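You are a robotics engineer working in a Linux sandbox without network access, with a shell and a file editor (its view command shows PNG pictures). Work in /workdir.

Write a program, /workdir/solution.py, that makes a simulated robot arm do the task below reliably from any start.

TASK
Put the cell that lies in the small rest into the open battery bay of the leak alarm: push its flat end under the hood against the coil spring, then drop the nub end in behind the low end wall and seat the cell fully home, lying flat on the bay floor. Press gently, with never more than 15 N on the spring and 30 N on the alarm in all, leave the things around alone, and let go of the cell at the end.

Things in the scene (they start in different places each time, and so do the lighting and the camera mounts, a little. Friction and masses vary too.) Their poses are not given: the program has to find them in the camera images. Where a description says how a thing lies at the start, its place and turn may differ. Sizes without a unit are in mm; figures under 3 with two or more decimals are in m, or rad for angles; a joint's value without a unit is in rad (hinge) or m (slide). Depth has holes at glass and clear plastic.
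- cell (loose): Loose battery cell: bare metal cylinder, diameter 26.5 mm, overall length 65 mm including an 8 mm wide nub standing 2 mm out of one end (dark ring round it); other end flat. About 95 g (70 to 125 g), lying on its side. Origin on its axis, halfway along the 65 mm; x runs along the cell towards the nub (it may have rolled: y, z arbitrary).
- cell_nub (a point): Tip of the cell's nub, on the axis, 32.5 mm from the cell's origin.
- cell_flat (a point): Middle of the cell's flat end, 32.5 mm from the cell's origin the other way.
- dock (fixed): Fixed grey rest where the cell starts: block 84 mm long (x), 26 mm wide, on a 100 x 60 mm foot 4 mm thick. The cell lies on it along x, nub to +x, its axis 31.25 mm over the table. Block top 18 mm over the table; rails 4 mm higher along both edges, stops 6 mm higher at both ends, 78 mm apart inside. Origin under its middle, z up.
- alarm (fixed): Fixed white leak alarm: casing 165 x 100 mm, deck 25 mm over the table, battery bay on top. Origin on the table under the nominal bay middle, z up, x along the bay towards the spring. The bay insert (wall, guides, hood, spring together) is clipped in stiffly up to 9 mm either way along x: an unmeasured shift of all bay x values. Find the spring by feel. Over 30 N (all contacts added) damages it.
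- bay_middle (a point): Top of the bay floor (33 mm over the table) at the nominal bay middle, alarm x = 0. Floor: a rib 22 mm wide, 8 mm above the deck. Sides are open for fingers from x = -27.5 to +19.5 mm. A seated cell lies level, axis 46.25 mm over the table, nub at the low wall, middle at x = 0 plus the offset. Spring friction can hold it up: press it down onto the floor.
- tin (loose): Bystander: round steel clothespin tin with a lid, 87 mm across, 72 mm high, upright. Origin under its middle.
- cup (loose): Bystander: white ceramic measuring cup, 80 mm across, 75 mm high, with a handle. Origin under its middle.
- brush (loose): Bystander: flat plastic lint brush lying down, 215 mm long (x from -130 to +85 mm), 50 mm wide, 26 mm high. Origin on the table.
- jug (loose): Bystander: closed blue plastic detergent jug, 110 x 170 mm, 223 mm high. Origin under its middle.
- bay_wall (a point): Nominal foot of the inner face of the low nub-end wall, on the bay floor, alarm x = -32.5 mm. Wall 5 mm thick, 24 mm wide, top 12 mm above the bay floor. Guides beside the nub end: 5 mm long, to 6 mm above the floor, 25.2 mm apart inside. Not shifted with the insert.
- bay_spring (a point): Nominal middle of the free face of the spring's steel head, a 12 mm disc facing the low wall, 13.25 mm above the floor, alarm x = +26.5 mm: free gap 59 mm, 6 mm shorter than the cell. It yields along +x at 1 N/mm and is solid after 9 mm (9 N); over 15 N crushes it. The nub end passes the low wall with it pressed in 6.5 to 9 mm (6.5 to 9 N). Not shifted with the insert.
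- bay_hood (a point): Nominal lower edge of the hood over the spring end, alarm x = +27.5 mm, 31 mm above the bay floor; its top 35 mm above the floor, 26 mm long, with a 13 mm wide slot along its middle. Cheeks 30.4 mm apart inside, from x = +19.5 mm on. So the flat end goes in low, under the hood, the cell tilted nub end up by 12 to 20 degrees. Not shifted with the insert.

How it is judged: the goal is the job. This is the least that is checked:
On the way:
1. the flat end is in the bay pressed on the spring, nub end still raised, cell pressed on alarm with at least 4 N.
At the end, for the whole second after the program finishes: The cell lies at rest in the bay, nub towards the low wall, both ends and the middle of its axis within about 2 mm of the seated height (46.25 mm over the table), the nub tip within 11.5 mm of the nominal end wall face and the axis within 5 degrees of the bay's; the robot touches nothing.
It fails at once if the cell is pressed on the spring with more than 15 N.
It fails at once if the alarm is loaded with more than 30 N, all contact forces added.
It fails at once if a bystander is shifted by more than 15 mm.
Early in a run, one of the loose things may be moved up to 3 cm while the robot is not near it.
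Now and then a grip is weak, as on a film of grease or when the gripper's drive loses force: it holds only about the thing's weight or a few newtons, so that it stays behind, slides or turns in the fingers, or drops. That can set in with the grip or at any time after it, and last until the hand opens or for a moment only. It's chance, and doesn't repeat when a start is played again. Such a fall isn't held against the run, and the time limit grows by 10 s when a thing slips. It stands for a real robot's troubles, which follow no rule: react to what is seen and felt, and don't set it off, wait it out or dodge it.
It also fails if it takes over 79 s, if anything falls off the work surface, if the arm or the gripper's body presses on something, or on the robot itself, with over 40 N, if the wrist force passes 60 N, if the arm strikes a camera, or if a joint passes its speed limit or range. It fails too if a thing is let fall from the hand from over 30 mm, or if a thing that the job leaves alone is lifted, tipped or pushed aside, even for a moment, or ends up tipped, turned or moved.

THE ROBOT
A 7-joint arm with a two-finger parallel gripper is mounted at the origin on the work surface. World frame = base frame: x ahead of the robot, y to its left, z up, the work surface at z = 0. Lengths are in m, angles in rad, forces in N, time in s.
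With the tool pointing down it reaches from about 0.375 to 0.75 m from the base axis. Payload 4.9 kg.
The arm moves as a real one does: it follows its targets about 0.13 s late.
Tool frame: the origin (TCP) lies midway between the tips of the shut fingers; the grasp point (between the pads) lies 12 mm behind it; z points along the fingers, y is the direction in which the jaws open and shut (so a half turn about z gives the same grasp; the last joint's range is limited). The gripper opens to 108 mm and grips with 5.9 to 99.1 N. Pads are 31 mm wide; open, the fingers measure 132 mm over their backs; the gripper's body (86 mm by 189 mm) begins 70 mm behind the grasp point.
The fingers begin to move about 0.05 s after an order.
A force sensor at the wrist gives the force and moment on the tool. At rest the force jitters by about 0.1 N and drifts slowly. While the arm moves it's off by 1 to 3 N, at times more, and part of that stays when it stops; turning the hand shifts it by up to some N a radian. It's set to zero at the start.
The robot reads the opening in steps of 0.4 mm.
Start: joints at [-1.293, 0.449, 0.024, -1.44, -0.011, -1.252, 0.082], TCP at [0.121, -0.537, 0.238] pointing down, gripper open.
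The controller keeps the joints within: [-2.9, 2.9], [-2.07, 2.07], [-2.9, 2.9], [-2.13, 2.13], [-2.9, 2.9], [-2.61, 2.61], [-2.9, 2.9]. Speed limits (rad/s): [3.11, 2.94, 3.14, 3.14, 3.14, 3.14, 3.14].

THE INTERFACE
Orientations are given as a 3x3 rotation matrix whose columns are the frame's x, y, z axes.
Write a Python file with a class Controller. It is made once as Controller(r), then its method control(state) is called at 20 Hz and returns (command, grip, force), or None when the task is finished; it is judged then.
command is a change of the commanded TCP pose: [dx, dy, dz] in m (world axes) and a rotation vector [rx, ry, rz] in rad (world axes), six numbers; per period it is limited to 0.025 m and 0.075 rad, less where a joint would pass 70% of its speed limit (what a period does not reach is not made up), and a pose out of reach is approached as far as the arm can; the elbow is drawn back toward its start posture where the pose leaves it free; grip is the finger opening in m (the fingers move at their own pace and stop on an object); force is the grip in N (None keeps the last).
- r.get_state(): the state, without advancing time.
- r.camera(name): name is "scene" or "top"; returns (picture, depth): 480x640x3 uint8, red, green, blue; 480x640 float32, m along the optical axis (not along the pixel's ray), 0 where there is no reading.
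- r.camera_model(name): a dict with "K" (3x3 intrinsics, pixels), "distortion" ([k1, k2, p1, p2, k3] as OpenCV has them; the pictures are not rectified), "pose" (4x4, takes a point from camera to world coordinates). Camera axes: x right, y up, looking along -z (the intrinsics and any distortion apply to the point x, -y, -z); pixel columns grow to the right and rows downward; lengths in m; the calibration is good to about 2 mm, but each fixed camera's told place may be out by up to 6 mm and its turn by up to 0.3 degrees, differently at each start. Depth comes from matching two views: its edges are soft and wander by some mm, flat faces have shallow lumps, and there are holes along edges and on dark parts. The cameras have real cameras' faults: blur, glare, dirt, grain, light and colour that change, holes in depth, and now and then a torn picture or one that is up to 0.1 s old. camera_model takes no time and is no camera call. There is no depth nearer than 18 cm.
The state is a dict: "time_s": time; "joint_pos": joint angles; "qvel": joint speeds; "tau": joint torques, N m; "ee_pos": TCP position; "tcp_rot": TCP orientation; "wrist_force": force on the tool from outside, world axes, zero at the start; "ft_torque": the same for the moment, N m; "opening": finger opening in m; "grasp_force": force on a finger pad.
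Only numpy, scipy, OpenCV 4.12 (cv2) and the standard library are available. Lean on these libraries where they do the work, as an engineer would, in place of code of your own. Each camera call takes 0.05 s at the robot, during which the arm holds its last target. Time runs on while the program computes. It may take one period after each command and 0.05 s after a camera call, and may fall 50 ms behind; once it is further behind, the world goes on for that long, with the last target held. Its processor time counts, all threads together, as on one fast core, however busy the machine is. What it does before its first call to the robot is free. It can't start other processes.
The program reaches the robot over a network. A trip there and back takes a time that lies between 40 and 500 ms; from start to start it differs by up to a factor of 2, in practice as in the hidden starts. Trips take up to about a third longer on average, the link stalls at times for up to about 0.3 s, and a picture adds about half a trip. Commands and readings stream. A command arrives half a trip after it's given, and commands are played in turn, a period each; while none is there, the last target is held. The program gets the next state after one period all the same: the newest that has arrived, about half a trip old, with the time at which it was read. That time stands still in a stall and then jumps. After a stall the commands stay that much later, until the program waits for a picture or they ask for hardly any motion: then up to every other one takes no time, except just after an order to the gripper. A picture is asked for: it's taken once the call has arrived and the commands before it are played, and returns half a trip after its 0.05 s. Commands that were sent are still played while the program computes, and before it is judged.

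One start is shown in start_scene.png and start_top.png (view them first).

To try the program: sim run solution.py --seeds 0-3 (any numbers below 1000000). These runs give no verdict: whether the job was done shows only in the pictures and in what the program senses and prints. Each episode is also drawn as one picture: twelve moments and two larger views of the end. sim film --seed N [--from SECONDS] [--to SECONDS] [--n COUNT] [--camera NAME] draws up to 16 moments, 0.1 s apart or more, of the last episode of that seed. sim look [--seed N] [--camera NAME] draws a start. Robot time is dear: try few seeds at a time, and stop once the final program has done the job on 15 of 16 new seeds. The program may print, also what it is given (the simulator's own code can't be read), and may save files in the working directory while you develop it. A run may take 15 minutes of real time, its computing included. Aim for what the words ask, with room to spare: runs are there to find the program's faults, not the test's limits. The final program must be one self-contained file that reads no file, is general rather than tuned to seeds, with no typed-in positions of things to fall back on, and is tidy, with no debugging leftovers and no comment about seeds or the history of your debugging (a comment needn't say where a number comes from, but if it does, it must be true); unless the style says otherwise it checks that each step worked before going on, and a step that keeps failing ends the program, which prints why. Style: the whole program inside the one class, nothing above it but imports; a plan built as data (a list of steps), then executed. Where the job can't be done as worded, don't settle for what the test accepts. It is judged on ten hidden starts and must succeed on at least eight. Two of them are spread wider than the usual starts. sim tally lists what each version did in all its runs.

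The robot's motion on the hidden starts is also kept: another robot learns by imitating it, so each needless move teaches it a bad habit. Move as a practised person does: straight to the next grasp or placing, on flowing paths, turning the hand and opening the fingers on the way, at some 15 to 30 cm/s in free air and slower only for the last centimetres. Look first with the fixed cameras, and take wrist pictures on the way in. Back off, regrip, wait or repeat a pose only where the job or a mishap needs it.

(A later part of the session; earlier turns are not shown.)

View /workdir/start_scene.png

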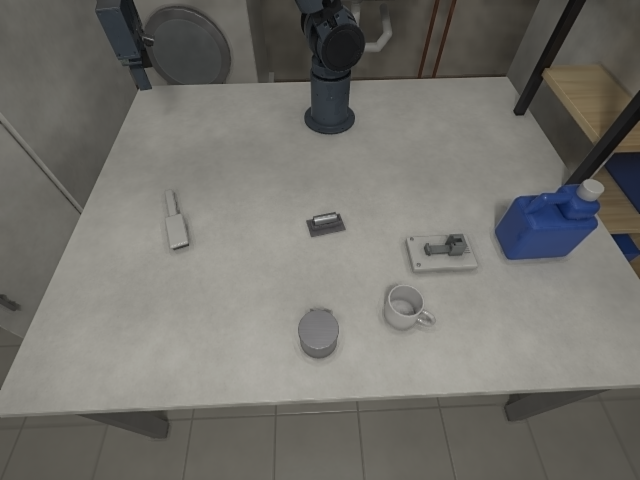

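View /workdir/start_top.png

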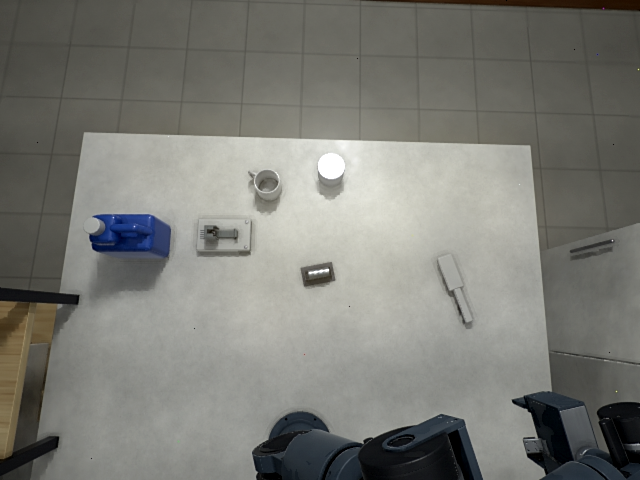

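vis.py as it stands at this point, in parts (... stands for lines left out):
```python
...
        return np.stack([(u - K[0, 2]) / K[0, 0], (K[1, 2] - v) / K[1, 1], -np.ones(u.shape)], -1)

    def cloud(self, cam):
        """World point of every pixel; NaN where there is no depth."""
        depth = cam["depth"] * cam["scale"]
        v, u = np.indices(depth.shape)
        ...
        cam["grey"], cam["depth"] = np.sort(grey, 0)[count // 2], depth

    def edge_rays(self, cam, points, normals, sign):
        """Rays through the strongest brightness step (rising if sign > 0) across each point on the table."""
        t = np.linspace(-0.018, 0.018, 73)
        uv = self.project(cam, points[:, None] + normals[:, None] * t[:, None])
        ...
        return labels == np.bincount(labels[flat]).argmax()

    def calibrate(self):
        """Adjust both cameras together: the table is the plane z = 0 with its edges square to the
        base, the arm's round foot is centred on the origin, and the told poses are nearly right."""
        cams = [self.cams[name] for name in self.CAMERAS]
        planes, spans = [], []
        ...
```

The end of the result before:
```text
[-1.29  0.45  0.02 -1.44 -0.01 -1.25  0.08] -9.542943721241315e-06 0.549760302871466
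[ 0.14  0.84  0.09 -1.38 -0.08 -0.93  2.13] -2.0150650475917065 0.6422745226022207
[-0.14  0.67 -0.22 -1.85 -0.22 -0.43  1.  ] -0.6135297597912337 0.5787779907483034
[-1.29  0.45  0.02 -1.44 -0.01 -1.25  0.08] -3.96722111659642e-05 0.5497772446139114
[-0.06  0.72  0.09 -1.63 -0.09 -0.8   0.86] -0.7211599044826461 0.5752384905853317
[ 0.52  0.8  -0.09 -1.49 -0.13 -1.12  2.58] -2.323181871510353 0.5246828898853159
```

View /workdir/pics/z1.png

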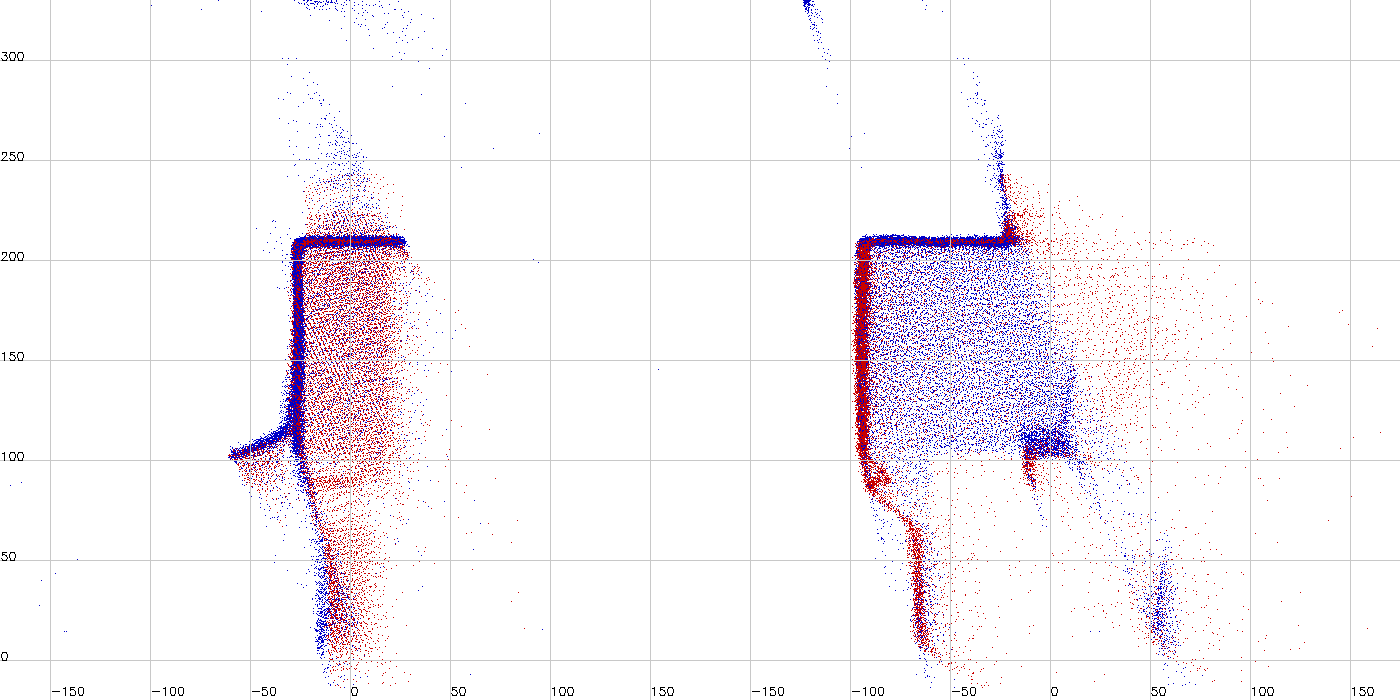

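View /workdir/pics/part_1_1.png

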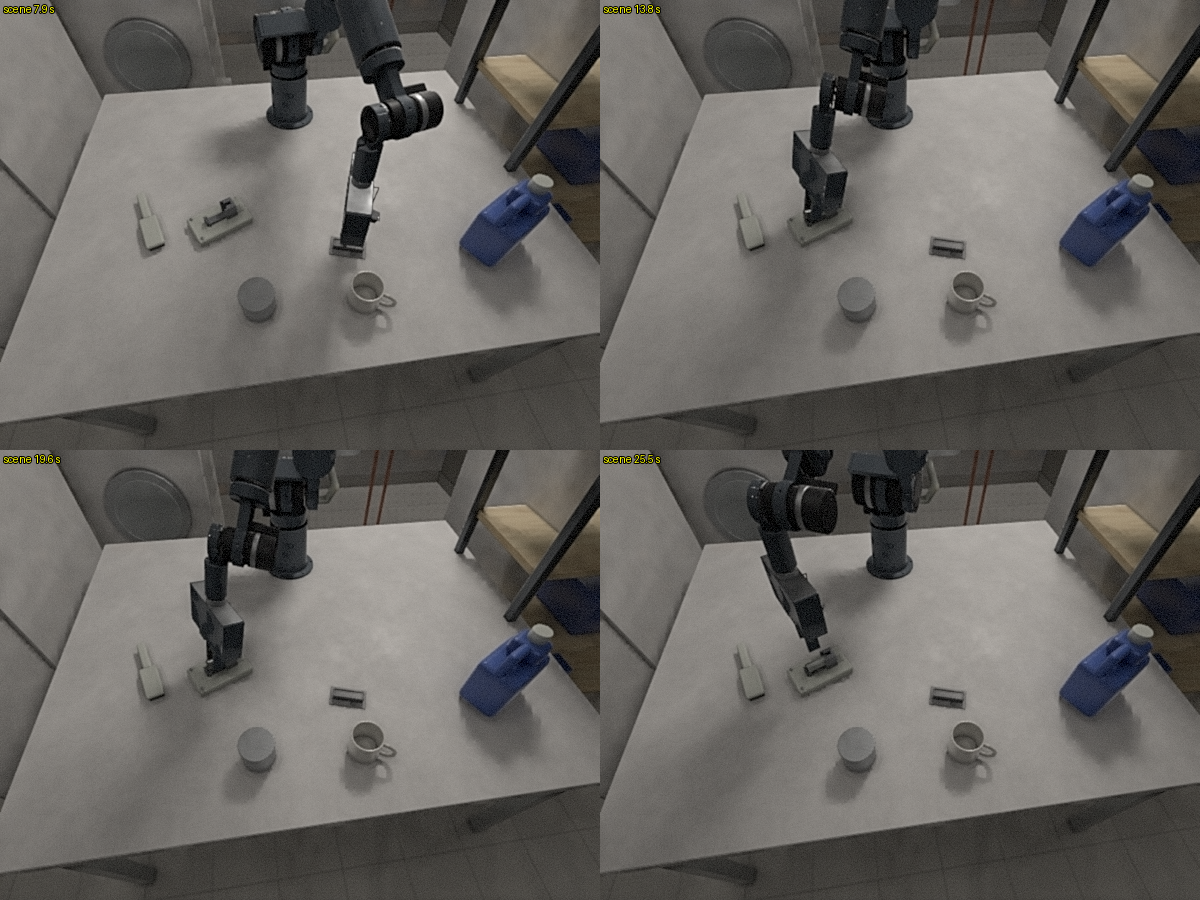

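```bash
cd /workdir; cat > solution.py <<'E'
from collections import Counter, deque

import cv2
import numpy as np
from scipy import ndimage
from scipy.optimize import least_squares
from scipy.spatial.transform import Rotation


class Controller:
    """Takes the cell from its rest and clips it into the leak alarm's battery bay.

    A pose is [x, y, z, yaw, pitch]. The cell's pose is that of the middle of its flat end, with yaw
    pointing from the nub to the flat end and pitch positive when the nub is up. A place in the bay
    is [press, side, lift, tilt]: how far the flat end is past the free spring, how far off the centre
    line, how high its rim is over the floor, and the cell's pitch.
    """

    PERIOD = 0.05
    TRIES = 4
    CAMERAS = ("top", "scene")

    RADIUS = 0.01325
    BODY = 0.063                # the cell without its nub
    DOCK_AXIS = 0.03125
    DECK = 0.025
    FLOOR = 0.033
    SPRING_X = 0.0265
    SPRING_TOP = 0.019          # where a tilted flat end bears on the spring's head
    SPRING_RATE = 930.0         # N/m, as felt through the fingers
    SEATED = 0.006              # press of a seated cell

    FOOT_RADIUS = 0.092         # the arm's round foot, and the arcs of it that each camera sees
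    FOOT_ARCS = ((-45, 75), (-84, 84))
    SENSOR_BEHIND = 0.233       # from the TCP to the wrist sensor
    INNER_REACH = 0.41
    WRIST_RANGE = 2.45          # hand yaw either way from the arm's heading

    GRASP = (-0.0375, 0.0, -0.0075)   # TCP in the cell's frame: pads clear the rails and the cheeks
    GRIP_FORCE = 50.0
    OPEN = 0.048
    FAST = 0.27
    TURN = 1.1
    TILT = np.radians(17)
    LIFT = 0.0012
    ENTRY = (-0.0105, 0.0, LIFT, TILT)
    PUSH_FORCE = 7.8

    def __init__(self, r):
        self.r = r
        self.cams = {name: dict(r.camera_model(name), scale=1.0) for name in self.CAMERAS}
        self.state = r.get_state()
        self.history = deque(maxlen=12)
        self.target = self.sent = self.tool()
        self.grip = self.state["opening"]
        # Each row: name, action, remedy. An action returns None, or why it failed; its remedy then
        # returns the name of the step to go on with.
        self.plan = [
            ("survey", self.survey, self.survey_again),
            ("pick", self.pick, self.start_over),
            ("carry", self.carry, self.start_over),
            ("push", self.push, self.mend_push),
            ("swing", self.swing, self.mend_swing),
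            ("seat", self.seat, self.start_over),
            ("leave", self.leave, self.start_over),
        ]
        self.steps = self.execute()

    def control(self, state):
        self.state = state
        self.history.append(state)
        target = next(self.steps, None)
        if target is None:
            return None
        self.target = target
        change = target - self.sent
        change /= max(1.0, np.linalg.norm(change[:3]) / 0.024, np.linalg.norm(change[3:]) / 0.072)
        before, self.sent = self.sent, self.sent + change
        turn = Rotation.from_matrix(self.frame(self.sent)[:3, :3] @ self.frame(before)[:3, :3].T)
        return np.r_[change[:3], turn.as_rotvec()], self.grip, self.GRIP_FORCE

    def execute(self):
        names = [row[0] for row in self.plan] + ["done"]
        failures = Counter()
        index = 0
        while index < len(self.plan):
            name, action, remedy = self.plan[index]
            trouble = yield from action()
            if trouble is None:
                index += 1
                continue
            failures[name] += 1
            print(f"{self.state['time_s']:.1f} s, {name}: {trouble}")
            resume = yield from remedy(trouble)
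            if resume is None or (failures[name] >= self.TRIES and resume != "done"):
                print(f"Stopped: step '{name}' could not be completed ({trouble}).")
                return
            index = names.index(resume)
        print("The cell is seated.")

    # ------------------------------------------------------------------ steps

    def survey(self):
        """Calibrate the cameras, then find the bay and the cell in its rest."""
        yield self.target
        for name in self.CAMERAS:
            self.shoot(name)
        self.calibrate()
        cams = list(self.cams.values())
        things = self.things(self.cams["top"])
        alarm = self.likeliest(things, 0.170, 0.108, 0.063)
        dock = self.likeliest(things, 0.087, 0.036, 0.045)
        if alarm is None or dock is None:
            return "the alarm or the cell's rest is not to be seen"

        points = alarm["points"]
        along = (points[points[:, 2] > alarm["height"] - 0.01, :2].mean(0) - alarm["centre"]) @ self.heading(alarm["yaw"])
        yaw = alarm["yaw"] + np.pi * (along < 0)
        guess = np.r_[alarm["centre"] + (abs(along) - 0.041) * self.heading(yaw), yaw]
        bay = self.bay_model()
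        x = self.fit(lambda x: [(bay, self.frame([x[0], x[1], 0, x[2], 0]))], guess, [0.001, 0.001, 0.025], cams)
        if np.linalg.norm(x[:2] - guess[:2]) > 0.012 or abs(x[2] - yaw) > 0.12:
            return "picture and depth disagree about the bay"
        self.bay = np.array([x[0], x[1], self.FLOOR, x[2], 0])

        rest, body = self.dock_model(), self.cell_model()

        def docked(x):
            T = self.frame([x[0], x[1], 0, x[2], 0])
            return [(rest, T), (body, T @ self.frame([x[3], 0, self.DOCK_AXIS, 0, 0]))]

        x = self.fit(docked, np.r_[dock["centre"], dock["yaw"], 0], [0.001, 0.001, 0.025, 0.001], cams)
        if np.linalg.norm(x[:2] - dock["centre"]) > 0.012 or abs(x[3]) > 0.011:
            return "picture and depth disagree about the cell"
        self.dock = np.array([x[0], x[1], 0, x[2], 0])
        self.cell = self.orient(np.r_[docked(x)[1][1][:3, 3], x[2], 0], self.bay[3], docked(x)[:1], cams)

        self.bystanders = np.vstack([np.empty((0, 3))] + [t["points"] for t in things if t is not alarm and t is not dock])
        self.obstacles = np.vstack([self.bystanders, points])
        for cam in cams:
            cloud = self.cloud(cam)
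            on_cell = (np.linalg.norm(cloud[..., :2] - x[:2], axis=-1) < 0.05) & (cloud[..., 2] > 0.032)
            cam["empty"] = cam["depth"] + 0.02 * on_cell

    def pick(self):
        """Reach over to the cell, come down on it and grip it."""
        self.offset = np.array(self.GRASP)
        self.flip = min((1, -1), key=self.turning_cost)
        grasp = self.tool_for(self.cell)
        above = self.raised(grasp, 0.06)
        self.grip = self.OPEN
        legs = self.route(above) + [(self.raised(grasp, 0.02), 0.12), (grasp, 0.035)]
        trouble = (yield from self.glide(legs)) or (yield from self.arrive(grasp))
        return trouble or (yield from self.close())

    def carry(self):
        """Bring the cell, nub raised, to the bay floor just short of the cheeks."""
        entry = self.tool_in_bay(self.ENTRY)
        place = self.place()
        if self.in_bay(place):
            legs = [(self.tool_in_bay([place[0], 0, self.LIFT, self.TILT]), 0.015), (entry, 0.025)]
            trouble = yield from self.glide(legs, held=True, limit=12, blend=5)
        else:
            down = lambda lift, back: self.tool_in_bay(np.add(self.ENTRY, [-back, 0, lift, 0]))
            legs = self.route(down(0.05, 0.012), rise=0.045)
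            legs += [(down(0.025, 0.005), 0.08), (down(0.008, 0.002), 0.035), (entry, 0.016)]
            trouble = yield from self.glide(legs, held=True)
        trouble = trouble or (yield from self.arrive(entry, held=True))
        if trouble == "bumped" and self.in_bay(self.place()) and self.place()[2] < 0.007:
            # The cell sits lower in the fingers than thought: this is the floor.
            self.offset[2] += self.place()[2] + 0.0003
            trouble = yield from self.arrive(self.tool_in_bay(self.ENTRY), held=True)
        return trouble

    def push(self):
        """Slide the flat end under the hood until the spring is pressed in far enough."""
        self.tare()
        self.aim, self.trim = np.array(self.ENTRY), np.zeros(4)
        self.aim[0] = self.place()[0]
        first_touch, sag = None, 0.0008
        for _ in range(140):
            if not self.holding():
                return "lost the cell"
            place, force = self.place(), self.contact()
            # Where the spring would be slack: constant while a firm grip presses on the spring alone.
            slack = place[0] - force[0] / self.SPRING_RATE
            if first_touch is None and force[0] > 0.8:
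                first_touch = slack
            if first_touch is not None and slack < first_touch - 0.0016:
                return "blocked"
            if slack > (0.0055 if first_touch is None else min(0.0055, first_touch + 0.0025)):
                return "slipped"
            goal = slack + self.PUSH_FORCE / self.SPRING_RATE
            if goal - place[0] < 0.0004:
                return None
            step = goal + sag - self.aim[0]
            if step < 0.0003:
                sag += 0.12 * (goal - place[0])
            self.aim[0] = min(self.aim[0] + min(0.5 * step, 0.0006), place[0] + 0.004)
            self.offset[2] += 5e-5 * self.beyond(force[2] - 0.2 * force[0], 3.0)
            yield self.steer(place, force)
        return "blocked"

    def swing(self):
        """Lower the nub end behind the wall, turning about the flat end with the spring kept pressed."""
        pressed = self.place()[0]
        turn = self.TILT * (1 + np.cos(np.linspace(0, np.pi, 30))) / 2
        for tilt in np.r_[turn, np.zeros(3)]:
            place, force = self.place(), self.contact()
            if force[2] > 8 or force[0] > 12:
                return "blocked"
            if force[0] < self.PUSH_FORCE - 1.8 or place[0] > pressed + 0.0025:
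                return "slipped"
            self.aim[0] += 1.2e-4 * np.clip(self.PUSH_FORCE - force[0], -1.5, 1.5)
            self.aim[3] = tilt
            yield self.steer(place, force)

    def seat(self):
        """Press the cell onto the floor, then let it back until the wall takes the spring's load."""
        while self.contact()[2] < 5:
            place, force = self.place(), self.contact()
            if force[0] < 4.5 or place[2] < -0.002 or self.aim[2] < -0.005:
                return "the cell does not come down on the floor"
            self.aim[2] -= 0.00012
            yield self.steer(place, force, level=False)
        pressed = self.place()
        if pressed[2] > 0.0015:
            return "the cell stands high"
        self.aim[2] += 0.0004
        home = pressed[0] - self.PUSH_FORCE / self.SPRING_RATE + self.SEATED
        for _ in range(50):
            place, force = self.place(), self.contact()
            if place[0] < home - 0.0012:
                break
            if force[0] < 3:
                return None
            self.aim[0] -= 0.0005 if self.aim[0] > home + 0.0005 else 0.0001
            yield self.steer(place, force, level=False)
        return "the nub does not bear on the wall"

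    def leave(self):
        """Let go, lift the hand and see that the cell stays home."""
        yield from self.withdraw()
        place = self.look_in_bay([self.SEATED, 0, 0, 0], [self.shoot("scene")])
        if abs(place[0] - self.SEATED) > 0.004 or abs(place[3]) > np.radians(4):
            return "the cell does not look seated"

    # ------------------------------------------------------------------ remedies

    def survey_again(self, trouble):
        yield self.target
        return "survey"

    def mend_push(self, trouble):
        if trouble == "slipped":
            return (yield from self.regrip())
        if trouble != "blocked":
            return (yield from self.start_over(trouble))
        side, force = self.contact_side(), self.contact()
        yield from self.glide([(self.tool_in_bay(self.ENTRY), 0.03)], limit=np.inf, blend=3)
        if abs(side) > 0.006:
            self.bay[:2] -= 0.002 * np.sign(side) * self.heading(self.bay[3] + np.pi / 2)
        else:
            self.offset[2] += 0.0015 * np.sign(force[2])
        trouble = yield from self.arrive(self.tool_in_bay(self.ENTRY), held=True, least=6)
        return (yield from self.start_over(trouble)) if trouble else "push"

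    def mend_swing(self, trouble):
        if trouble == "slipped" and self.place()[3] > np.radians(11):
            return (yield from self.regrip())
        return (yield from self.start_over(trouble))

    def regrip(self):
        """Rest the cell on floor and wall against the slack spring, and take a fresh hold there."""
        place = self.place()
        tilt = np.radians(13)
        slack = place[0] - max(self.contact()[0], 0) / self.SPRING_RATE
        rest = self.tool_in_bay([slack - 0.0003, 0, 0.0005, tilt])
        yield from self.glide([(rest, 0.015)], limit=np.inf, blend=5)
        yield from self.arrive(rest, limit=np.inf)
        yield from self.open(0.032)
        self.offset = np.array(self.GRASP)
        self.cell = self.cell_in_bay([-0.001, 0, 0, np.radians(12.5)])
        grasp = self.tool_for(self.cell)
        trouble = (yield from self.glide([(grasp, 0.03)], blend=3)) or (yield from self.arrive(grasp))
        trouble = trouble or (yield from self.close())
        if not trouble:
            ready = self.tool_in_bay([-0.004, 0, self.LIFT, self.TILT])
            trouble = (yield from self.glide([(ready, 0.02)], held=True, blend=5)) or (
                yield from self.arrive(ready, held=True, least=8))
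        return (yield from self.start_over(trouble)) if trouble else "push"

    def start_over(self, trouble):
        """Put the cell down if it is still held, look where it lies, and go on from there."""
        if self.holding():
            if self.in_bay(self.place()) and self.place()[0] > -0.003:
                yield from self.glide([(self.tool(), 0.02)], limit=np.inf, blend=3)
            else:
                yield from self.put_back()
            self.cell = self.held_cell()
        elif self.grip == 0:
            self.cell = self.held_cell()
        yield from self.withdraw()
        cell = self.find_cell()
        if cell is None:
            aside = self.target.copy()
            aside[:3] = *(self.INNER_REACH * self.heading(self.azimuth(aside) - 0.6)), 0.3
            aside[3:] = aside[3] - 0.6 * (aside[3] - self.azimuth(aside) > 0), 0
            yield from self.glide(self.route(aside))
            yield from self.arrive(aside)
            cell = self.find_cell()
        if cell is None:
            print("The cell is not to be seen.")
            return None
        self.cell = cell
        place = self.place(cell)
        if self.in_bay(place) and place[0] > 0.002 and abs(place[3]) < np.radians(5):
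            if (yield from self.press_home()):
                return "done"
        return "pick"

    def put_back(self):
        """Lay the held cell in its rest, coming down until it touches."""
        yaw = self.dock[3] + np.pi * (np.cos(self.dock[3] - self.held_cell()[3]) < 0)
        flat = self.dock[:2] + self.BODY / 2 * self.heading(yaw)
        rest = self.tool_for(np.r_[flat, self.DOCK_AXIS, yaw, 0])
        yield from self.glide(self.route(self.raised(rest, 0.03), rise=0.06), held=True, limit=12)
        if self.holding():
            yield from self.glide([(self.raised(self.target, -0.006 - self.target[2] + rest[2]), 0.012)],
                                  held=True, limit=3, blend=3)

    def press_home(self):
        """Press on the cell with the shut fingertips; True if it then lies on the floor."""
        top = self.tool_in_bay([self.SEATED, 0, 0, 0])
        top[2] = self.FLOOR + 2 * self.RADIUS
        self.grip = 0.0
        near = self.raised(top, 0.005)
        trouble = (yield from self.glide(self.route(self.raised(top, 0.04)) + [(near, 0.04)])) or (
            yield from self.arrive(near, least=6))
        idle = np.mean([s["wrist_force"][2] for s in self.history][-4:])
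        while not trouble and self.state["wrist_force"][2] - idle < 7 and self.target[2] > top[2] - 0.004:
            yield self.raised(self.target, -0.00015)
        height = self.tool()[2] - top[2]
        yield from self.glide([(self.raised(top, 0.05), 0.12)], limit=np.inf, blend=5)
        yield from self.arrive(self.target)
        return not trouble and abs(height) < 0.001

    # ------------------------------------------------------------------ motion

    def route(self, goal, rise=0.0):
        """Legs to the goal: up by rise, then straight, bent only round the base and over obstacles."""
        start = self.raised(self.target, rise)
        share = np.linspace(0, 1, 25)
        path = start + share[:, None] * (goal - start)
        radius = np.linalg.norm(path[:, :2], axis=1)
        least = min(self.INNER_REACH, radius[0], radius[-1])
        middle = path[radius.argmin(), :2]
        path[:, :2] += np.sin(np.pi * share)[:, None] * middle * max(0, least / radius.min() - 1)
        gap = np.linalg.norm(path[:, None, :2] - self.obstacles[::3, :2], axis=2)
        top = self.obstacles[::3, 2]
        needed = np.maximum(np.where(gap < 0.065, top + 0.03, 0), np.where(gap < 0.14, top - 0.055, 0)).max(1)
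        if needed[1:-1].max() > 0:
            peak = np.maximum(needed, path[:, 2])
            path[:, 2] = peak
            for _ in range(150):
                path[1:-1, 2] = np.maximum(peak[1:-1], (path[:-2, 2] + path[2:, 2]) / 2)
        return [(path[0], 0.15)] + [(pose, self.FAST) for pose in path[1:]] + [(goal, 0.15)]

    def glide(self, legs, held=False, limit=5.0, blend=9):
        """Follow legs of (pose, speed) in one movement with rounded corners; stop at a mishap."""
        poses = np.array([self.target] + [pose for pose, _ in legs])
        moves = np.diff(poses, axis=0)
        speeds = [speed for _, speed in legs]
        spans = np.maximum(np.linalg.norm(moves[:, :3], axis=1) / speeds, np.abs(moves[:, 3:]).max(1) / self.TURN)
        times = np.r_[0, np.cumsum(spans + 1e-9)]
        ticks = np.arange(1 - blend, times[-1] / self.PERIOD + blend) * self.PERIOD
        window = np.hanning(blend + 2)[1:-1]
        path = np.stack([np.convolve(np.interp(ticks, times, column), window / window.sum(), "valid")
                         for column in poses.T], 1)
        for pose in path[1:]:
            yield pose
            trouble = yield from self.watch(held, limit)
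            if trouble:
                return trouble

    def arrive(self, pose, held=False, limit=5.0, least=0):
        """Hold a target until the hand is there, making up for any travel that the arm has lost."""
        for tick in range(50):
            miss = pose - self.tool()
            if tick >= least and np.linalg.norm(miss[:3]) < 0.001 and np.abs(miss[3:]).max() < 0.01:
                return None
            if tick in (20, 35):
                self.sent = self.sent - np.clip(miss, -0.02, 0.02)
            yield pose
            trouble = yield from self.watch(held, limit)
            if trouble:
                return trouble
        return "the hand does not reach its place"

    def watch(self, held, limit):
        """Name a mishap, if there is one; on a bump, draw the target back to where the hand was."""
        if held and not self.holding():
            return "lost the cell"
        forces = np.array([s["wrist_force"] for s in self.history])
        speed = np.linalg.norm(self.history[-1]["ee_pos"] - self.history[-3]["ee_pos"]) / (2 * self.PERIOD) \
            if len(forces) > 5 else np.inf
        if np.linalg.norm(forces[-1] - np.median(forces, 0)) > limit + 25 * speed:
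            yield self.tool()
            return "bumped"

    def close(self):
        """Grip, and note where the cell then sits in the hand."""
        self.grip = 0.0
        for _ in range(30):
            yield self.target
            last = list(self.history)[-2:]
            if all(s["grasp_force"] > 3 for s in last) or self.state["opening"] < 0.02:
                break
        if not self.holding():
            return "the fingers closed on no cell"
        self.upright_force = np.mean([s["wrist_force"][2] for s in self.history][:4]) - 0.95
        T = self.frame(self.cell)
        self.offset = (self.state["ee_pos"] - T[:3, 3]) @ T[:3, :3] * [1, 0, 1]

    def open(self, width):
        self.grip = width
        for _ in range(30):
            yield self.target
            if self.state["opening"] > min(width - 0.001, 0.032):
                break

    def withdraw(self):
        """Open the fingers and lift the hand out of the scene camera's view of the cell."""
        yield from self.open(self.OPEN)
        clear = self.target.copy()
        clear[2], clear[4] = max(clear[2], 0.16), 0
        first = self.raised(self.target, min(0.03, clear[2] - self.target[2]))
        yield from self.glide([(first, 0.12), (clear, 0.22)], limit=np.inf, blend=7)
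        yield from self.arrive(clear)

    def steer(self, place, force, level=True):
        """Tool target for the present aim in the bay, giving way sideways and trimming out the arm's sag."""
        self.bay[:2] += 5e-5 * self.beyond(force[1], 1.2) * self.heading(self.bay[3] + np.pi / 2)
        self.trim[1] -= 0.1 * place[1]
        if level:
            self.trim[2] += 0.12 * (self.aim[2] - place[2])
        self.trim = np.clip(self.trim, -0.002, 0.002)
        return self.tool_in_bay(self.aim + self.trim)

    # ------------------------------------------------------------------ touch

    def holding(self):
        return self.grip == 0 and 0.0235 < self.state["opening"] < 0.029

    def tare(self):
        last = list(self.history)[-4:]
        self.idle = [np.mean([s[key] for s in last], 0) for key in ("wrist_force", "ft_torque")]

    def contact(self):
        """Force on the flat end: [back from the spring, sideways, up].

        The level parts come from the wrist's moment, which is far steadier than its force. The idle
        readings change with the hand's tilt, so they are blended toward those of the upright hand.
        """
        axes = self.frame(self.bay)[:3, :3]
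        cell = self.held_cell()
        share = np.sin(cell[4]) / np.sin(self.TILT)
        moment = self.state["ft_torque"] @ axes - self.idle[1] @ axes * [1, share, 1]
        up = self.state["wrist_force"][2] - share * self.idle[0][2] - (1 - share) * self.upright_force
        sensor = self.state["ee_pos"] - self.SENSOR_BEHIND * self.state["tcp_rot"][:, 2]
        arm = (cell[:3] + [0, 0, self.SPRING_TOP - self.RADIUS] - sensor) @ axes
        return np.array([-(moment[1] + arm[0] * up) / arm[2], -moment[0] / arm[2], up])

    def contact_side(self):
        """How far to the left of the cell's axis the flat end is being held back."""
        force = self.contact()
        twist = (self.state["ft_torque"] - self.idle[1]) @ -self.state["tcp_rot"][:, 2]
        return (twist + self.offset[0] * force[1]) / max(force[0], 1.0)

    @staticmethod
    def beyond(value, band):
        return np.clip(value - np.clip(value, -band, band), -4, 4)

    # ------------------------------------------------------------------ poses

    @staticmethod
    def frame(pose):
        cy, sy, cp, sp = np.cos(pose[3]), np.sin(pose[3]), np.cos(pose[4]), np.sin(pose[4])
        return np.array([[cy * cp, -sy, cy * sp, pose[0]], [sy * cp, cy, sy * sp, pose[1]],
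                         [-sp, 0, cp, pose[2]], [0, 0, 0, 1]])

    @staticmethod
    def heading(yaw):
        return np.array([np.cos(yaw), np.sin(yaw)])

    @staticmethod
    def azimuth(pose):
        return np.arctan2(pose[1], pose[0])

    @staticmethod
    def wrap(angle):
        return (angle + np.pi) % (2 * np.pi) - np.pi

    @staticmethod
    def raised(pose, height):
        return pose + [0, 0, height, 0, 0]

    def unwound(self, position, yaw, pitch):
        """A tool pose whose yaw lies on the turn that the last joint can make."""
        azimuth = self.azimuth(position)
        return np.r_[position, azimuth + self.wrap(yaw - azimuth), pitch]

    def tool(self):
        R = self.state["tcp_rot"]
        return self.unwound(self.state["ee_pos"], np.arctan2(R[0, 1], -R[1, 1]), -np.arcsin(R[2, 0]))

    def tool_for(self, cell, flip=None):
        flip = flip or self.flip
        position = cell[:3] + self.frame(cell)[:3, :3] @ self.offset
        return self.unwound(position, cell[3] + np.pi * (flip < 0), flip * cell[4])

    def turning_cost(self, flip):
        """How much the hand must turn with this way round of gripping; far more if the wrist cannot."""
        poses = [self.tool_for(cell, flip) for cell in (self.cell, self.cell_in_bay(self.ENTRY))]
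        excess = sum(max(0, abs(pose[3] - self.azimuth(pose)) - self.WRIST_RANGE) for pose in poses)
        return abs(poses[0][3] - self.target[3]) + abs(poses[1][3] - poses[0][3]) + 100 * excess

    def held_cell(self):
        tool = self.tool()
        cell = np.r_[tool[:3], tool[3] - np.pi * (self.flip < 0), self.flip * tool[4]]
        cell[:3] -= self.frame(cell)[:3, :3] @ self.offset
        return cell

    def cell_in_bay(self, place):
        press, side, lift, tilt = place
        z = lift + self.RADIUS * np.cos(tilt)
        x = self.SPRING_X + press - (self.SPRING_TOP - z) * np.tan(tilt) * (z < 0.03)
        return np.r_[(self.frame(self.bay) @ [x, side, z, 1])[:3], self.bay[3], tilt]

    def tool_in_bay(self, place):
        return self.tool_for(self.cell_in_bay(place))

    def place(self, cell=None):
        """The place in the bay of a cell, by default the held one."""
        cell = self.held_cell() if cell is None else cell
        x, side, z, _ = np.linalg.solve(self.frame(self.bay), np.r_[cell[:3], 1])
        tilt = cell[4]
        if abs(self.wrap(cell[3] - self.bay[3])) > 0.25:
            side = np.inf
        return np.array([x - self.SPRING_X + (self.SPRING_TOP - z) * np.tan(tilt), side,
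                         z - self.RADIUS * np.cos(tilt), tilt])

    @staticmethod
    def in_bay(place):
        return -0.02 < place[0] < 0.02 and abs(place[1]) < 0.007 and place[2] < 0.009

    # ------------------------------------------------------------------ cameras

    @staticmethod
    def project(cam, points):
        K, T = cam["K"], cam["pose"]
        p = (points - T[:3, 3]) @ T[:3, :3]
        return np.stack([K[0, 2] - K[0, 0] * p[..., 0] / p[..., 2], K[1, 2] + K[1, 1] * p[..., 1] / p[..., 2]], -1)

    @staticmethod
    def rays(cam, uv):
        K = cam["K"]
        u, v = uv[..., 0], uv[..., 1]
        return np.stack([(u - K[0, 2]) / K[0, 0], (K[1, 2] - v) / K[1, 1], -np.ones(u.shape)], -1)

    def cloud(self, cam):
        """World point of every pixel; NaN where there is no depth."""
        depth = cam["depth"] * cam["scale"]
        v, u = np.indices(depth.shape)
        T = cam["pose"]
        return (self.rays(cam, np.stack([u, v], -1)) * depth[..., None]) @ T[:3, :3].T + T[:3, 3]

    def shoot(self, name):
        """Renew a camera's picture and depth with the median of three frames, which drops a torn one."""
        cam = self.cams[name]
        frames = [self.r.camera(name) for _ in range(3)]
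        median = lambda a, b, c: np.maximum(np.minimum(a, b), np.minimum(np.maximum(a, b), c))
        cam["grey"] = median(*(cv2.cvtColor(rgb, cv2.COLOR_RGB2GRAY) for rgb, _ in frames)).astype(np.float32)
        depth = median(*(depth for _, depth in frames))
        cam["depth"] = np.where(depth > 0, depth, np.nan)
        return cam

    def edge_rays(self, cam, points, normals, sign):
        """Rays through the strongest brightness step (rising if sign > 0) across each point on the table."""
        t = np.linspace(-0.018, 0.018, 73)
        uv = self.project(cam, points[:, None] + normals[:, None] * t[:, None]).astype(np.float32)
        inside = ((uv > 2) & (uv < np.array(cam["grey"].shape[::-1]) - 3)).all((1, 2))
        profile = cv2.remap(cam["grey"], uv[..., 0], uv[..., 1], cv2.INTER_CUBIC)
        slope = sign * ndimage.gaussian_filter1d(profile, 3, axis=1, order=1, mode="nearest")
        row, peak = np.arange(len(points)), slope[:, 1:-1].argmax(1) + 1
        a, b, c = (slope[row, peak + k] for k in (-1, 0, 1))
        offset = t[peak] + (t[1] - t[0]) * np.clip(0.5 * (a - c) / np.minimum(a - 2 * b + c, -1e-9), -1, 1)
        keep = inside & (b > 0.4 * np.percentile(b * inside, 70))
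        return self.rays(cam, self.project(cam, points + normals * offset[:, None]))[keep]

    def calibrate(self):
        """Adjust both cameras together: the table is the plane z = 0 with its edges square to the
        base, the arm's round foot is centred on the origin, and the told poses are nearly right."""
        cams = list(self.cams.values())
        planes, spans = [], []
        for name, cam in self.cams.items():
            cam.update(pose=np.array(self.r.camera_model(name)["pose"]), scale=1.0)
            cloud = self.cloud(cam)
            flat = ndimage.binary_opening(np.abs(cloud[..., 2]) < 0.018, iterations=2)
            labels, _ = ndimage.label(flat)
            points = cloud[labels == np.bincount(labels[flat]).argmax()]
            spans.append(np.percentile(points[:, :2], [0.05, 99.95], axis=0))
            T = cam["pose"]
            planes.append((points[::len(points) // 1500] - T[:3, 3]) @ T[:3, :3])
        low, high = np.min(spans, (0, 1)), np.max(spans, (0, 1))
        sides = [(0, -1, low[0]), (1, -1, low[1]), (0, 1, high[0]), (1, 1, high[1])]
        marks = []
        for cam, arc in zip(cams, self.FOOT_ARCS):
            angle = np.radians(np.linspace(*arc, 60))
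            normals = np.c_[np.cos(angle), np.sin(angle), 0 * angle]
            found = [self.edge_rays(cam, self.FOOT_RADIUS * normals, normals, 1)]
            for axis, sign, where in sides:
                points, normals = np.zeros((2, 60, 3))
                points[:, axis], normals[:, axis] = where, sign
                points[:, 1 - axis] = np.linspace(low[1 - axis] + 0.04, high[1 - axis] - 0.04, 60)
                found.append(self.edge_rays(cam, points, normals, -1))
            marks.append(found)

        # Unknowns: shift, turn and depth scale of each camera, the four table edges, the foot's radius.
        def adjusted(k, x):
            T = cams[k]["pose"].copy()
            T[:3, 3] += x[7 * k:7 * k + 3]
            T[:3, :3] = Rotation.from_rotvec(x[7 * k + 3:7 * k + 6]).as_matrix() @ T[:3, :3]
            return T, 1 + x[7 * k + 6]

        def residuals(x):
            out = [x[:14] / 0.01]
            size = 1 + x[2] / cams[0]["pose"][2, 3]  # so that shrinking the whole scene gains nothing
            for k in range(2):
                T, scale = adjusted(k, x)
                world = [rays @ T[:3, :3].T for rays in marks[k]]
                hits = [T[:2, 3] - T[2, 3] * w[:, :2] / w[:, 2:] for w in world]
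                out.append((np.linalg.norm(hits[0], axis=1) - x[18]) / (0.001 * size))
                out += [(hits[1 + j][:, side[0]] - x[14 + j]) / (0.0015 * size) for j, side in enumerate(sides)]
                out.append((scale * planes[k] @ T[2, :3] + T[2, 3]) / (0.005 * size))
            return np.concatenate(out)

        x = np.r_[np.zeros(14), low, high, self.FOOT_RADIUS]
        for loss in ("soft_l1", "cauchy"):
            x = least_squares(residuals, x, loss=loss, x_scale=0.001, ftol=1e-6, max_nfev=25).x
        for k, cam in enumerate(cams):
            cam["pose"], cam["scale"] = adjusted(k, x)
        self.table = x[14:16], x[16:18]

    # ------------------------------------------------------------------ finding things

    def things(self, cam, mask=True):
        """Patches of a depth picture that stand above the table: their points and outline."""
        cloud = self.cloud(cam)
        inside = ((cloud[..., :2] > self.table[0]) & (cloud[..., :2] < self.table[1])).all(-1)
        mask = mask & inside & (cloud[..., 2] > 0.013) & (np.linalg.norm(cloud[..., :2], axis=-1) > 0.15)
        labels, _ = ndimage.label(ndimage.binary_opening(ndimage.binary_closing(mask)))
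        found = []
        for k, area in enumerate(ndimage.find_objects(labels), 1):
            points = cloud[area][(labels[area] == k) & mask[area]]
            if len(points) >= 30 and points[:, 2].min() < 0.08 and points[:, 2].max() < 0.3:
                centre, size, angle = cv2.minAreaRect(points[:, :2].astype(np.float32))
                found.append(dict(points=points, centre=np.array(centre), length=max(size), width=min(size),
                                  height=np.percentile(points[:, 2], 98),
                                  yaw=np.radians(angle + 90 * (size[1] > size[0]))))
        return found

    @staticmethod
    def likeliest(things, length, width, height):
        misfit = lambda t: np.linalg.norm([t["length"] - length, t["width"] - width, 2 * (t["height"] - height)])
        best = min(things, key=misfit, default=None)
        return best if best is not None and misfit(best) < 0.035 else None

    def find_cell(self):
        """The pose of the cell after a mishap, from what has come into view since the survey."""
        found = []
        for name in self.CAMERAS:
            cam = self.shoot(name)
            arm = ndimage.binary_dilation(self.cloud(cam)[..., 2] > 0.11, iterations=4)
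            cam["arm"] = arm
            found += self.things(cam, (cam["empty"] - cam["depth"] > 0.009) & ~arm)

        def misfit(thing):
            by_bystander = (np.linalg.norm(self.bystanders[:, :2] - thing["centre"], axis=1) < 0.035).any()
            return np.hypot(thing["length"] - 0.063, thing["width"] - 0.025) + 0.015 * by_bystander

        best = min(found, key=misfit, default=None)
        if best is None or misfit(best) > 0.032:
            return None
        points = np.vstack([t["points"] for t in found if np.linalg.norm(t["centre"] - best["centre"]) < 0.02])

        def off_surface(x):
            T = self.frame(x)
            local = (points - T[:3, 3]) @ T[:3, :3]
            ends = np.percentile(local[:, 0], [3, 97]).mean()
            return np.r_[np.linalg.norm(local[:, 1:], axis=1) - self.RADIUS, ends]

        middle = least_squares(off_surface, np.r_[best["centre"], best["height"] - self.RADIUS, best["yaw"], 0],
                               loss="soft_l1", f_scale=0.002, x_scale=[0.001] * 3 + [0.03] * 2).x
        outline = middle[:3] + np.outer([-0.04, 0, 0.04], self.frame(middle)[:3, 0])
        cams = [cam for cam in self.cams.values()
                if not ndimage.map_coordinates(cam["arm"] | np.isnan(cv2.medianBlur(cam["depth"].astype(np.float32), 5)),
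                                               self.project(cam, outline).T[::-1], order=0, mode="nearest").any()]
        cams = cams or [self.cams["scene"]]
        place = self.place(self.flat_end(middle, self.bay[3]))
        if self.in_bay(place):
            return self.cell_in_bay(self.look_in_bay(place * [1, 0, 1, 1], cams))

        docked = np.linalg.norm(middle[:2] - self.dock[:2]) < 0.012 and abs(np.sin(middle[3] - self.dock[3])) < 0.2
        level = self.DOCK_AXIS if docked else min((self.RADIUS, self.DECK + self.RADIUS), key=lambda z: abs(z - middle[2]))
        if abs(middle[2] - level) < 0.004 and abs(middle[4]) < 0.09:
            middle[2], middle[4] = level, 0
        ground = [(self.dock_model(), self.frame(self.dock)), (self.bay_model(), self.frame(self.raised(self.bay, -self.FLOOR)))]
        ground = [item for item in ground if np.linalg.norm(item[1][:2, 3] - middle[:2]) < 0.09]
        body = self.cell_model()
        posed = lambda x: np.r_[x[:2], middle[2], x[2], middle[4]]
        seen = posed(self.fit(lambda x: ground + [(body, self.frame(posed(x)))], middle[[0, 1, 3]], [0.001, 0.001, 0.03], cams))
        if np.linalg.norm(seen[:2] - middle[:2]) < 0.007 and abs(seen[3] - middle[3]) < 0.15:
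            middle = seen
        return self.orient(middle, self.cell[3], ground, cams)

    def look_in_bay(self, place, cams):
        """Refine the place of a cell that lies along the bay."""
        bay, body = self.bay_model(), self.cell_model()
        shell = [[[face for face in solid if face[2][1] * face[1][0, 1] >= 0] for solid in layer] for layer in bay[1:]]
        T = self.frame(self.raised(self.bay, -self.FLOOR))
        back = self.frame([-self.BODY / 2, 0, 0, 0, 0])
        scene = lambda x: [(bay, T), (body, self.frame(self.cell_in_bay([x[0], 0, x[1], x[2]])) @ back), (shell, T)]
        x = self.fit(scene, np.array(place)[[0, 2, 3]], [0.001, 0.001, 0.025], cams)
        return np.array([x[0], 0, np.clip(x[1], 0, 0.008), x[2]])

    def flat_end(self, middle, yaw):
        """The cell's pose from that of its body's middle, the flat end being the one toward yaw."""
        if np.cos(middle[3] - yaw) < 0:
            middle = np.r_[middle[:3], middle[3] + np.pi, -middle[4]]
        return np.r_[middle[:3] + self.frame(middle)[:3, 0] * self.BODY / 2, middle[3:]]

    def orient(self, middle, expected, ground, cams):
        """The cell's pose, its nub end told by the dark ring. If the pictures show no end face
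        clearly, the flat end is taken to be the one nearer to the expected yaw."""
        T = self.frame(middle)
        votes = 0.0
        for cam in cams:
            sight = cam["pose"][:3, 3] - middle[:3]
            facing = sight @ T[:3, 0] / np.linalg.norm(sight)
            items, shades = ground + [(self.cell_model(), T)], {}
            window = self.window(cam, items[-1:])
            cover = self.render(cam, window, items, shades)
            grey = cam["grey"][window[1]:window[1] + window[3], window[0]:window[0] + window[2]]
            side = cover[..., [k for shade, k in shades.items() if shade[0] == "cell"]].sum(-1) > 0.9
            end = cover[..., shades[("end", int(facing > 0))]] > 0.7
            self.dbg = getattr(self, "dbg", []) + [(round(facing, 2), int(end.sum()), round(float(np.percentile(grey[end], 30) / np.percentile(grey[side], 30)), 2) if end.any() else None)]
            if end.sum() >= 8:
                ratio = np.percentile(grey[end], 30) / np.percentile(grey[side], 30)
                votes += facing * (int(ratio > 0.75) - int(ratio < 0.45))
        if abs(votes) > 0.3:
            expected = middle[3] + np.pi * (votes < 0)
        return self.flat_end(middle, expected)

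    # ------------------------------------------------------------------ shape models

    @staticmethod
    def box(name, x0, x1, y0, y1, z0, z1):
        """A box (sizes in mm) as a list of faces: (shade, corners, outward normal)."""
        span = np.sort([[x0, x1], [y0, y1], [z0, z1]]) / 1000
        faces = []
        for axis in range(3):
            for side in range(2):
                corners = np.empty((4, 3))
                corners[:, axis] = span[axis, side]
                corners[:, (axis + 1) % 3] = span[(axis + 1) % 3, [0, 1, 1, 0]]
                corners[:, (axis + 2) % 3] = span[(axis + 2) % 3, [0, 0, 1, 1]]
                faces.append(((name, axis, side), corners, np.eye(3)[axis] * (2 * side - 1)))
        return faces

    def cell_model(self):
        """The cell's body about its middle. A model is a list of layers of solids, lowest first."""
        angle = np.linspace(0, 2 * np.pi, 17)
        ring = self.RADIUS * np.c_[0 * angle, np.cos(angle), np.sin(angle)]
        a, b = ring - [self.BODY / 2, 0, 0], ring + [self.BODY / 2, 0, 0]
        faces = [(("end", 0), a[:-1], -np.eye(3)[0]), (("end", 1), b[:-1], np.eye(3)[0])]
        faces += [(("cell", k), np.array([a[k], b[k], b[k + 1], a[k + 1]]), ring[k] + ring[k + 1]) for k in range(16)]
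        return [[faces]]

    def dock_model(self):
        return [[self.box("foot", -50, 50, -30, 30, 0, 4)],
                [self.box("block", -42, 42, -13, 13, 4, 21)],
                [self.box("stop", 39 * s, 42 * s, -13, 13, 21, 24) for s in (1, -1)]]

    def bay_model(self):
        return [[self.box("floor", -32.5, 19.5, -11, 11, 25, 33),
                 self.box("inside", 19.5, 45.5, -15.2, 15.2, 25, 33),
                 self.box("wall", -37.5, -32.5, -12, 12, 25, 45),
                 self.box("back", 45.5, 53.5, -15.2, 15.2, 25, 64)]
                + [self.box("guide", -32.5, -27.5, 12.6 * s, 15.2 * s, 25, 39) for s in (1, -1)],
                [self.box(("cheek", s), 19.5, 53.5, 15.2 * s, 19 * s, 25, 67.6) for s in (1, -1)],
                [self.box("hood", 45.5, 53.5, -6.5, 6.5, 64, 68)]
                + [self.box("hood", 27.5, 53.5, 6.5 * s, 15.2 * s, 64, 68) for s in (1, -1)]]

    def window(self, cam, items):
        """The part of the picture, [left, top, width, height], that holds the (model, frame) items."""
        uv = self.project(cam, np.vstack([corners @ T[:3, :3].T + T[:3, 3] for model, T in items
                                          for layer in model for solid in layer for _, corners, _ in solid]))
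        size = np.array(cam["grey"].shape[::-1])
        low = np.clip(uv.min(0).astype(int) - 5, 0, size - 12)
        return np.r_[low, np.clip(uv.max(0).astype(int) + 7, low + 12, size) - low]

    def render(self, cam, window, items, shades):
        """The share of each pixel of the window that every shade covers; 0 is the background."""
        left, top, w, h = window
        fine = 6
        labels = np.zeros((h * fine, w * fine), np.uint8)
        for model, T in items:
            local = dict(K=cam["K"], pose=np.linalg.inv(T) @ cam["pose"])
            eye = local["pose"][:3, 3]
            for layer in model:
                for solid in sorted(layer, key=lambda s: -np.linalg.norm(s[0][1].mean(0) + s[1][1].mean(0) - 2 * eye)):
                    for shade, corners, normal in solid:
                        if normal @ (eye - corners[0]) > 0:
                            uv = (self.project(local, corners) - [left - 0.5, top - 0.5]) * fine - 0.5
                            cv2.fillConvexPoly(labels, np.rint(uv * 16).astype(np.int32),
                                               shades.setdefault(shade, len(shades) + 1), cv2.LINE_8, 4)
        pixel = (np.arange(h * fine) // fine * w)[:, None] + np.arange(w * fine) // fine
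        n = len(shades) + 1
        cover = np.bincount((pixel * n + labels).ravel(), minlength=h * w * n).reshape(h, w, n)
        return cv2.GaussianBlur(cover.astype(np.float32) / fine ** 2, (5, 5), 0.5)

    def fit(self, scene, guess, steps, cams):
        """Refine the parameters x of scene(x), a list of (model, frame), until it matches the pictures.
        The lighting is unknown, so every face takes the brightness that fits best."""

        def detail(image):  # drops slow changes of brightness, such as soft shadows
            return (image - 0.9 * cv2.GaussianBlur(image, (0, 0), 1.5)).reshape(image.shape[0] * image.shape[1], -1)

        x, steps = np.array(guess, float), np.array(steps)
        views = []
        for cam in cams:
            left, top, w, h = window = self.window(cam, scene(x))
            patch = cam["grey"][top:top + h, left:left + w]
            views.append((cam, window, detail(patch - patch.mean())[:, 0], {}))
        for _ in range(12):
            hessian, gradient = 1e-3 * np.eye(len(x)), np.zeros(len(x))
            for cam, window, grey, shades in views:
                cover = self.render(cam, window, scene(x), shades)
                weight = near = ndimage.binary_dilation(cover[..., 0] < 0.7, iterations=2).ravel()
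                cover = detail(cover)
                for _ in range(3):
                    normal = cover.T @ (cover * weight[:, None]) + 0.005 * np.eye(cover.shape[1])
                    tone = np.linalg.solve(normal, cover.T @ (weight * grey))
                    error = grey - cover @ tone
                    spread = 1.5 * np.median(np.abs(error[near])) + 0.3
                    weight = near / (1 + (error / (2.5 * spread)) ** 2)
                drawn = lambda p: detail(self.render(cam, window, scene(p), shades)[..., :len(tone)] @ tone)[:, 0]
                J = np.stack([(drawn(x + d) - drawn(x - d)) / 2 for d in np.diag(steps)], 1)
                J -= cover @ np.linalg.solve(normal, cover.T @ (J * weight[:, None]))
                hessian += J.T @ (J * weight[:, None]) / spread ** 2
                gradient += J.T @ (weight * error) / spread ** 2
            move = np.clip(1.3 * np.linalg.solve(hessian, gradient), -3, 3)
            x += move * steps
            if np.abs(move).max() < 0.08:
                break
        return x
E
cat > devtail.py <<'E'

import pickle, functools, copy
Base=Controller
class Rec:
    def __init__(s,r): s.r=r; s.frames=[]
    def __getattr__(s,k): return getattr(s.r,k)
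    def camera(s,n):
        f=s.r.camera(n); s.frames.append((n,f[0],f[1].astype('f4'))); return f
class Controller(Base):
    def __init__(s,r):
        s.log=[]; s.tag=''; s.tick=0; s.notes=[]; s.once=set()
        for n in 'survey pick carry push swing seat leave regrip start_over press_home put_back mend_push'.split():
            setattr(s,n,s.wrapped(n,getattr(s,n)))
        Base.__init__(s,Rec(r))
    def wrapped(s,n,f):
        def g(*a):
            s.tag=n; s.tick=0
            out=yield from f(*a)
            m='%s@%.1f'%(n,s.state['time_s'])
            if n=='survey' and out is None:
                m+=' bay %s cell %s nub %s'%(np.round([*s.bay[:2]*1000,np.degrees(s.bay[3])%360]),np.round([*s.cell[:2]*1000,np.degrees(s.cell[3])%360]),getattr(s,'dbg','')); s.bay0=s.bay.copy(); s.name='%d_%d'%tuple(s.bay[:2]*1000)
                s.after_survey()
            if n in('push','swing','seat'): m+=' %s F%s'%((s.place()*[1e3,1e3,1e3,57.3]).round(1),s.contact().round(1))
            if n=='seat': m+=' shift %.1f'%((s.bay-s.bay0)[:2]@s.heading(s.bay[3]+np.pi/2)*1e3)
            if n in('press_home','start_over'): m+=' -> %s %s'%(out,(s.cell*[1e3,1e3,1e3,57.3,57.3]).round(1))
            s.notes.append(m); return out
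        return g
    def after_survey(s): pass
    def inject(s,out): return out
    def look_in_bay(s,p,c):
        o=Base.look_in_bay(s,p,c); s.notes.append('look %s->%s'%((np.array(p)*[1e3,1e3,1e3,57.3]).round(1),(o*[1e3,1e3,1e3,57.3]).round(1))); return o
    def control(s,st):
        out=Base.control(s,st); s.tick+=1
        if out is None or st['time_s']>76:
            gf=[l[1]['grasp_force'] for l in s.log if l[0] in('carry','push','swing','seat')]
            print(s.name,'| min grip %.0f |'%min(gf+[99]),' | '.join(s.notes).replace('np.float64',''))
            pickle.dump(dict(log=s.log,bay=s.frame(s.bay),frames=s.r.frames,models={n:s.r.camera_model(n) for n in s.CAMERAS}),open('data/r_%s.pkl'%s.name,'wb')); return None
        ex=(s.place(),s.contact()) if s.tag in('push','swing','seat') else None
        s.log.append((s.tag,st,s.frame(s.sent)@np.diag([1,-1,-1,1]),ex)); return s.inject(out)
E
cat > go.sh <<'E'
#!/bin/bash
cat solution.py devtail.py $2 > dev.py; sim run dev.py --seeds $1 | grep -v "drawn, picture\|printed:"
E
chmod +x go.sh; ./go.sh 0-3
```

```text
seed 0: ran (19.37 s, 0.73 s of it while the program computed)
  peaks (forces smoothed over 0.04 s; joint_speed as a share of its limit): {'wrist_N': 14.83, 'joint_speed': 0.47}
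    The cell is seated.
    512_151 | min grip 50 | survey@0.0 bay [512. 151.  62.] cell [547. -14. 135.] nub [((0.12), 0, None), ((-0.44), 27, 0.36)] | pick@5.9 | carry@9.1 | push@11.6 [ 7.6  0.2  0.5 17.3] F[ 7.4 -0.6  1.9] | swing@13.2 [7.2 0.  1.2 0.6] F[ 7.9  0.6 -1. ] | seat@16.1 [ 5.1  0.1 -0.1 -0. ] F[ 2.9 -1.5  8.5] shift -0.2 | look [6. 0. 0. 0.]->[6.9 0.  0.3 0.5] | leave@17.5
seed 1: ran (18.43 s, 0.52 s of it while the program computed)
  peaks (forces smoothed over 0.04 s; joint_speed as a share of its limit): {'wrist_N': 9.43, 'joint_speed': 0.26}
    The cell is seated.
    501_-266 | min grip 50 | survey@0.0 bay [ 502. -266.  116.] cell [649. 119.  72.] nub [((-0.19), 3, 0.47), ((-0.06), 0, None)] | pick@6.1 | carry@9.7 | push@12.0 [ 6.6 -0.1  1.7 17.2] F[ 7.5 -0.4  3.5] | swing@13.6 [6.  0.2 0.9 0.5] F[8.  0.1 1. ] | seat@15.3 [ 3.8 -0.5 -0.3  0.2] F[2.7 0.1 9.9] shift 0.0 | look [6. 0. 0. 0.]->[6.4 0.  0.  0.1] | leave@16.6
seed 2: stopped at 0.87 s: the program stopped with an error, or used up its computing time (0.87 s)
  peaks (forces smoothed over 0.04 s; joint_speed as a share of its limit): {'wrist_N': 0.02, 'joint_speed': 0.0}
    Traceback (most recent call last):
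      File "/workdir/dev.py", line 900, in control
        out=Base.control(s,st); s.tick+=1
      File "/workdir/dev.py", line 72, in control
        target = next(self.steps, None)
      File "/workdir/dev.py", line 88, in execute
        trouble = yield from action()
                  ^^^^^^^^^^^^^^^^^^^
      File "/workdir/dev.py", line 885, in g
        out=yield from f(*a)
            ^^^^^^^^^^^^^^^^
      File "/workdir/dev.py", line 136, in survey
        self.cell = self.orient(np.r_[docked(x)[1][1][:3, 3], x[2], 0], self.bay[3], docked(x)[:1], cams)
                    ~~~~~~~~~~~^^^^^^^^^^^^^^^^^^^^^^^^^^^^^^^^^^^^^^^^^^^^^^^^^^^^^^^^^^^^^^^^^^^^^^^^^^
      File "/workdir/dev.py", line 756, in orient
        end = cover[..., shades[("end", int(facing > 0))]] > 0.7
                         ~~~~~~^^^^^^^^^^^^^^^^^^^^^^^^^^
    KeyError: ('end', 1)
seed 3: stopped at 0.79 s: the program stopped with an error, or used up its computing time (0.79 s, 0.06 s of it while the program computed)
  peaks (forces smoothed over 0.04 s; joint_speed as a share of its limit): {'wrist_N': 0.02, 'joint_speed': 0.0}
    Traceback (most recent call last):
      File "/workdir/dev.py", line 900, in control
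        out=Base.control(s,st); s.tick+=1
      File "/workdir/dev.py", line 72, in control
        target = next(self.steps, None)
      File "/workdir/dev.py", line 88, in execute
        trouble = yield from action()
                  ^^^^^^^^^^^^^^^^^^^
      File "/workdir/dev.py", line 885, in g
        out=yield from f(*a)
            ^^^^^^^^^^^^^^^^
      File "/workdir/dev.py", line 136, in survey
        self.cell = self.orient(np.r_[docked(x)[1][1][:3, 3], x[2], 0], self.bay[3], docked(x)[:1], cams)
                    ~~~~~~~~~~~^^^^^^^^^^^^^^^^^^^^^^^^^^^^^^^^^^^^^^^^^^^^^^^^^^^^^^^^^^^^^^^^^^^^^^^^^^
      File "/workdir/dev.py", line 756, in orient
        end = cover[..., shades[("end", int(facing > 0))]] > 0.7
                         ~~~~~~^^^^^^^^^^^^^^^^^^^^^^^^^^
    KeyError: ('end', 0)
4 run
```

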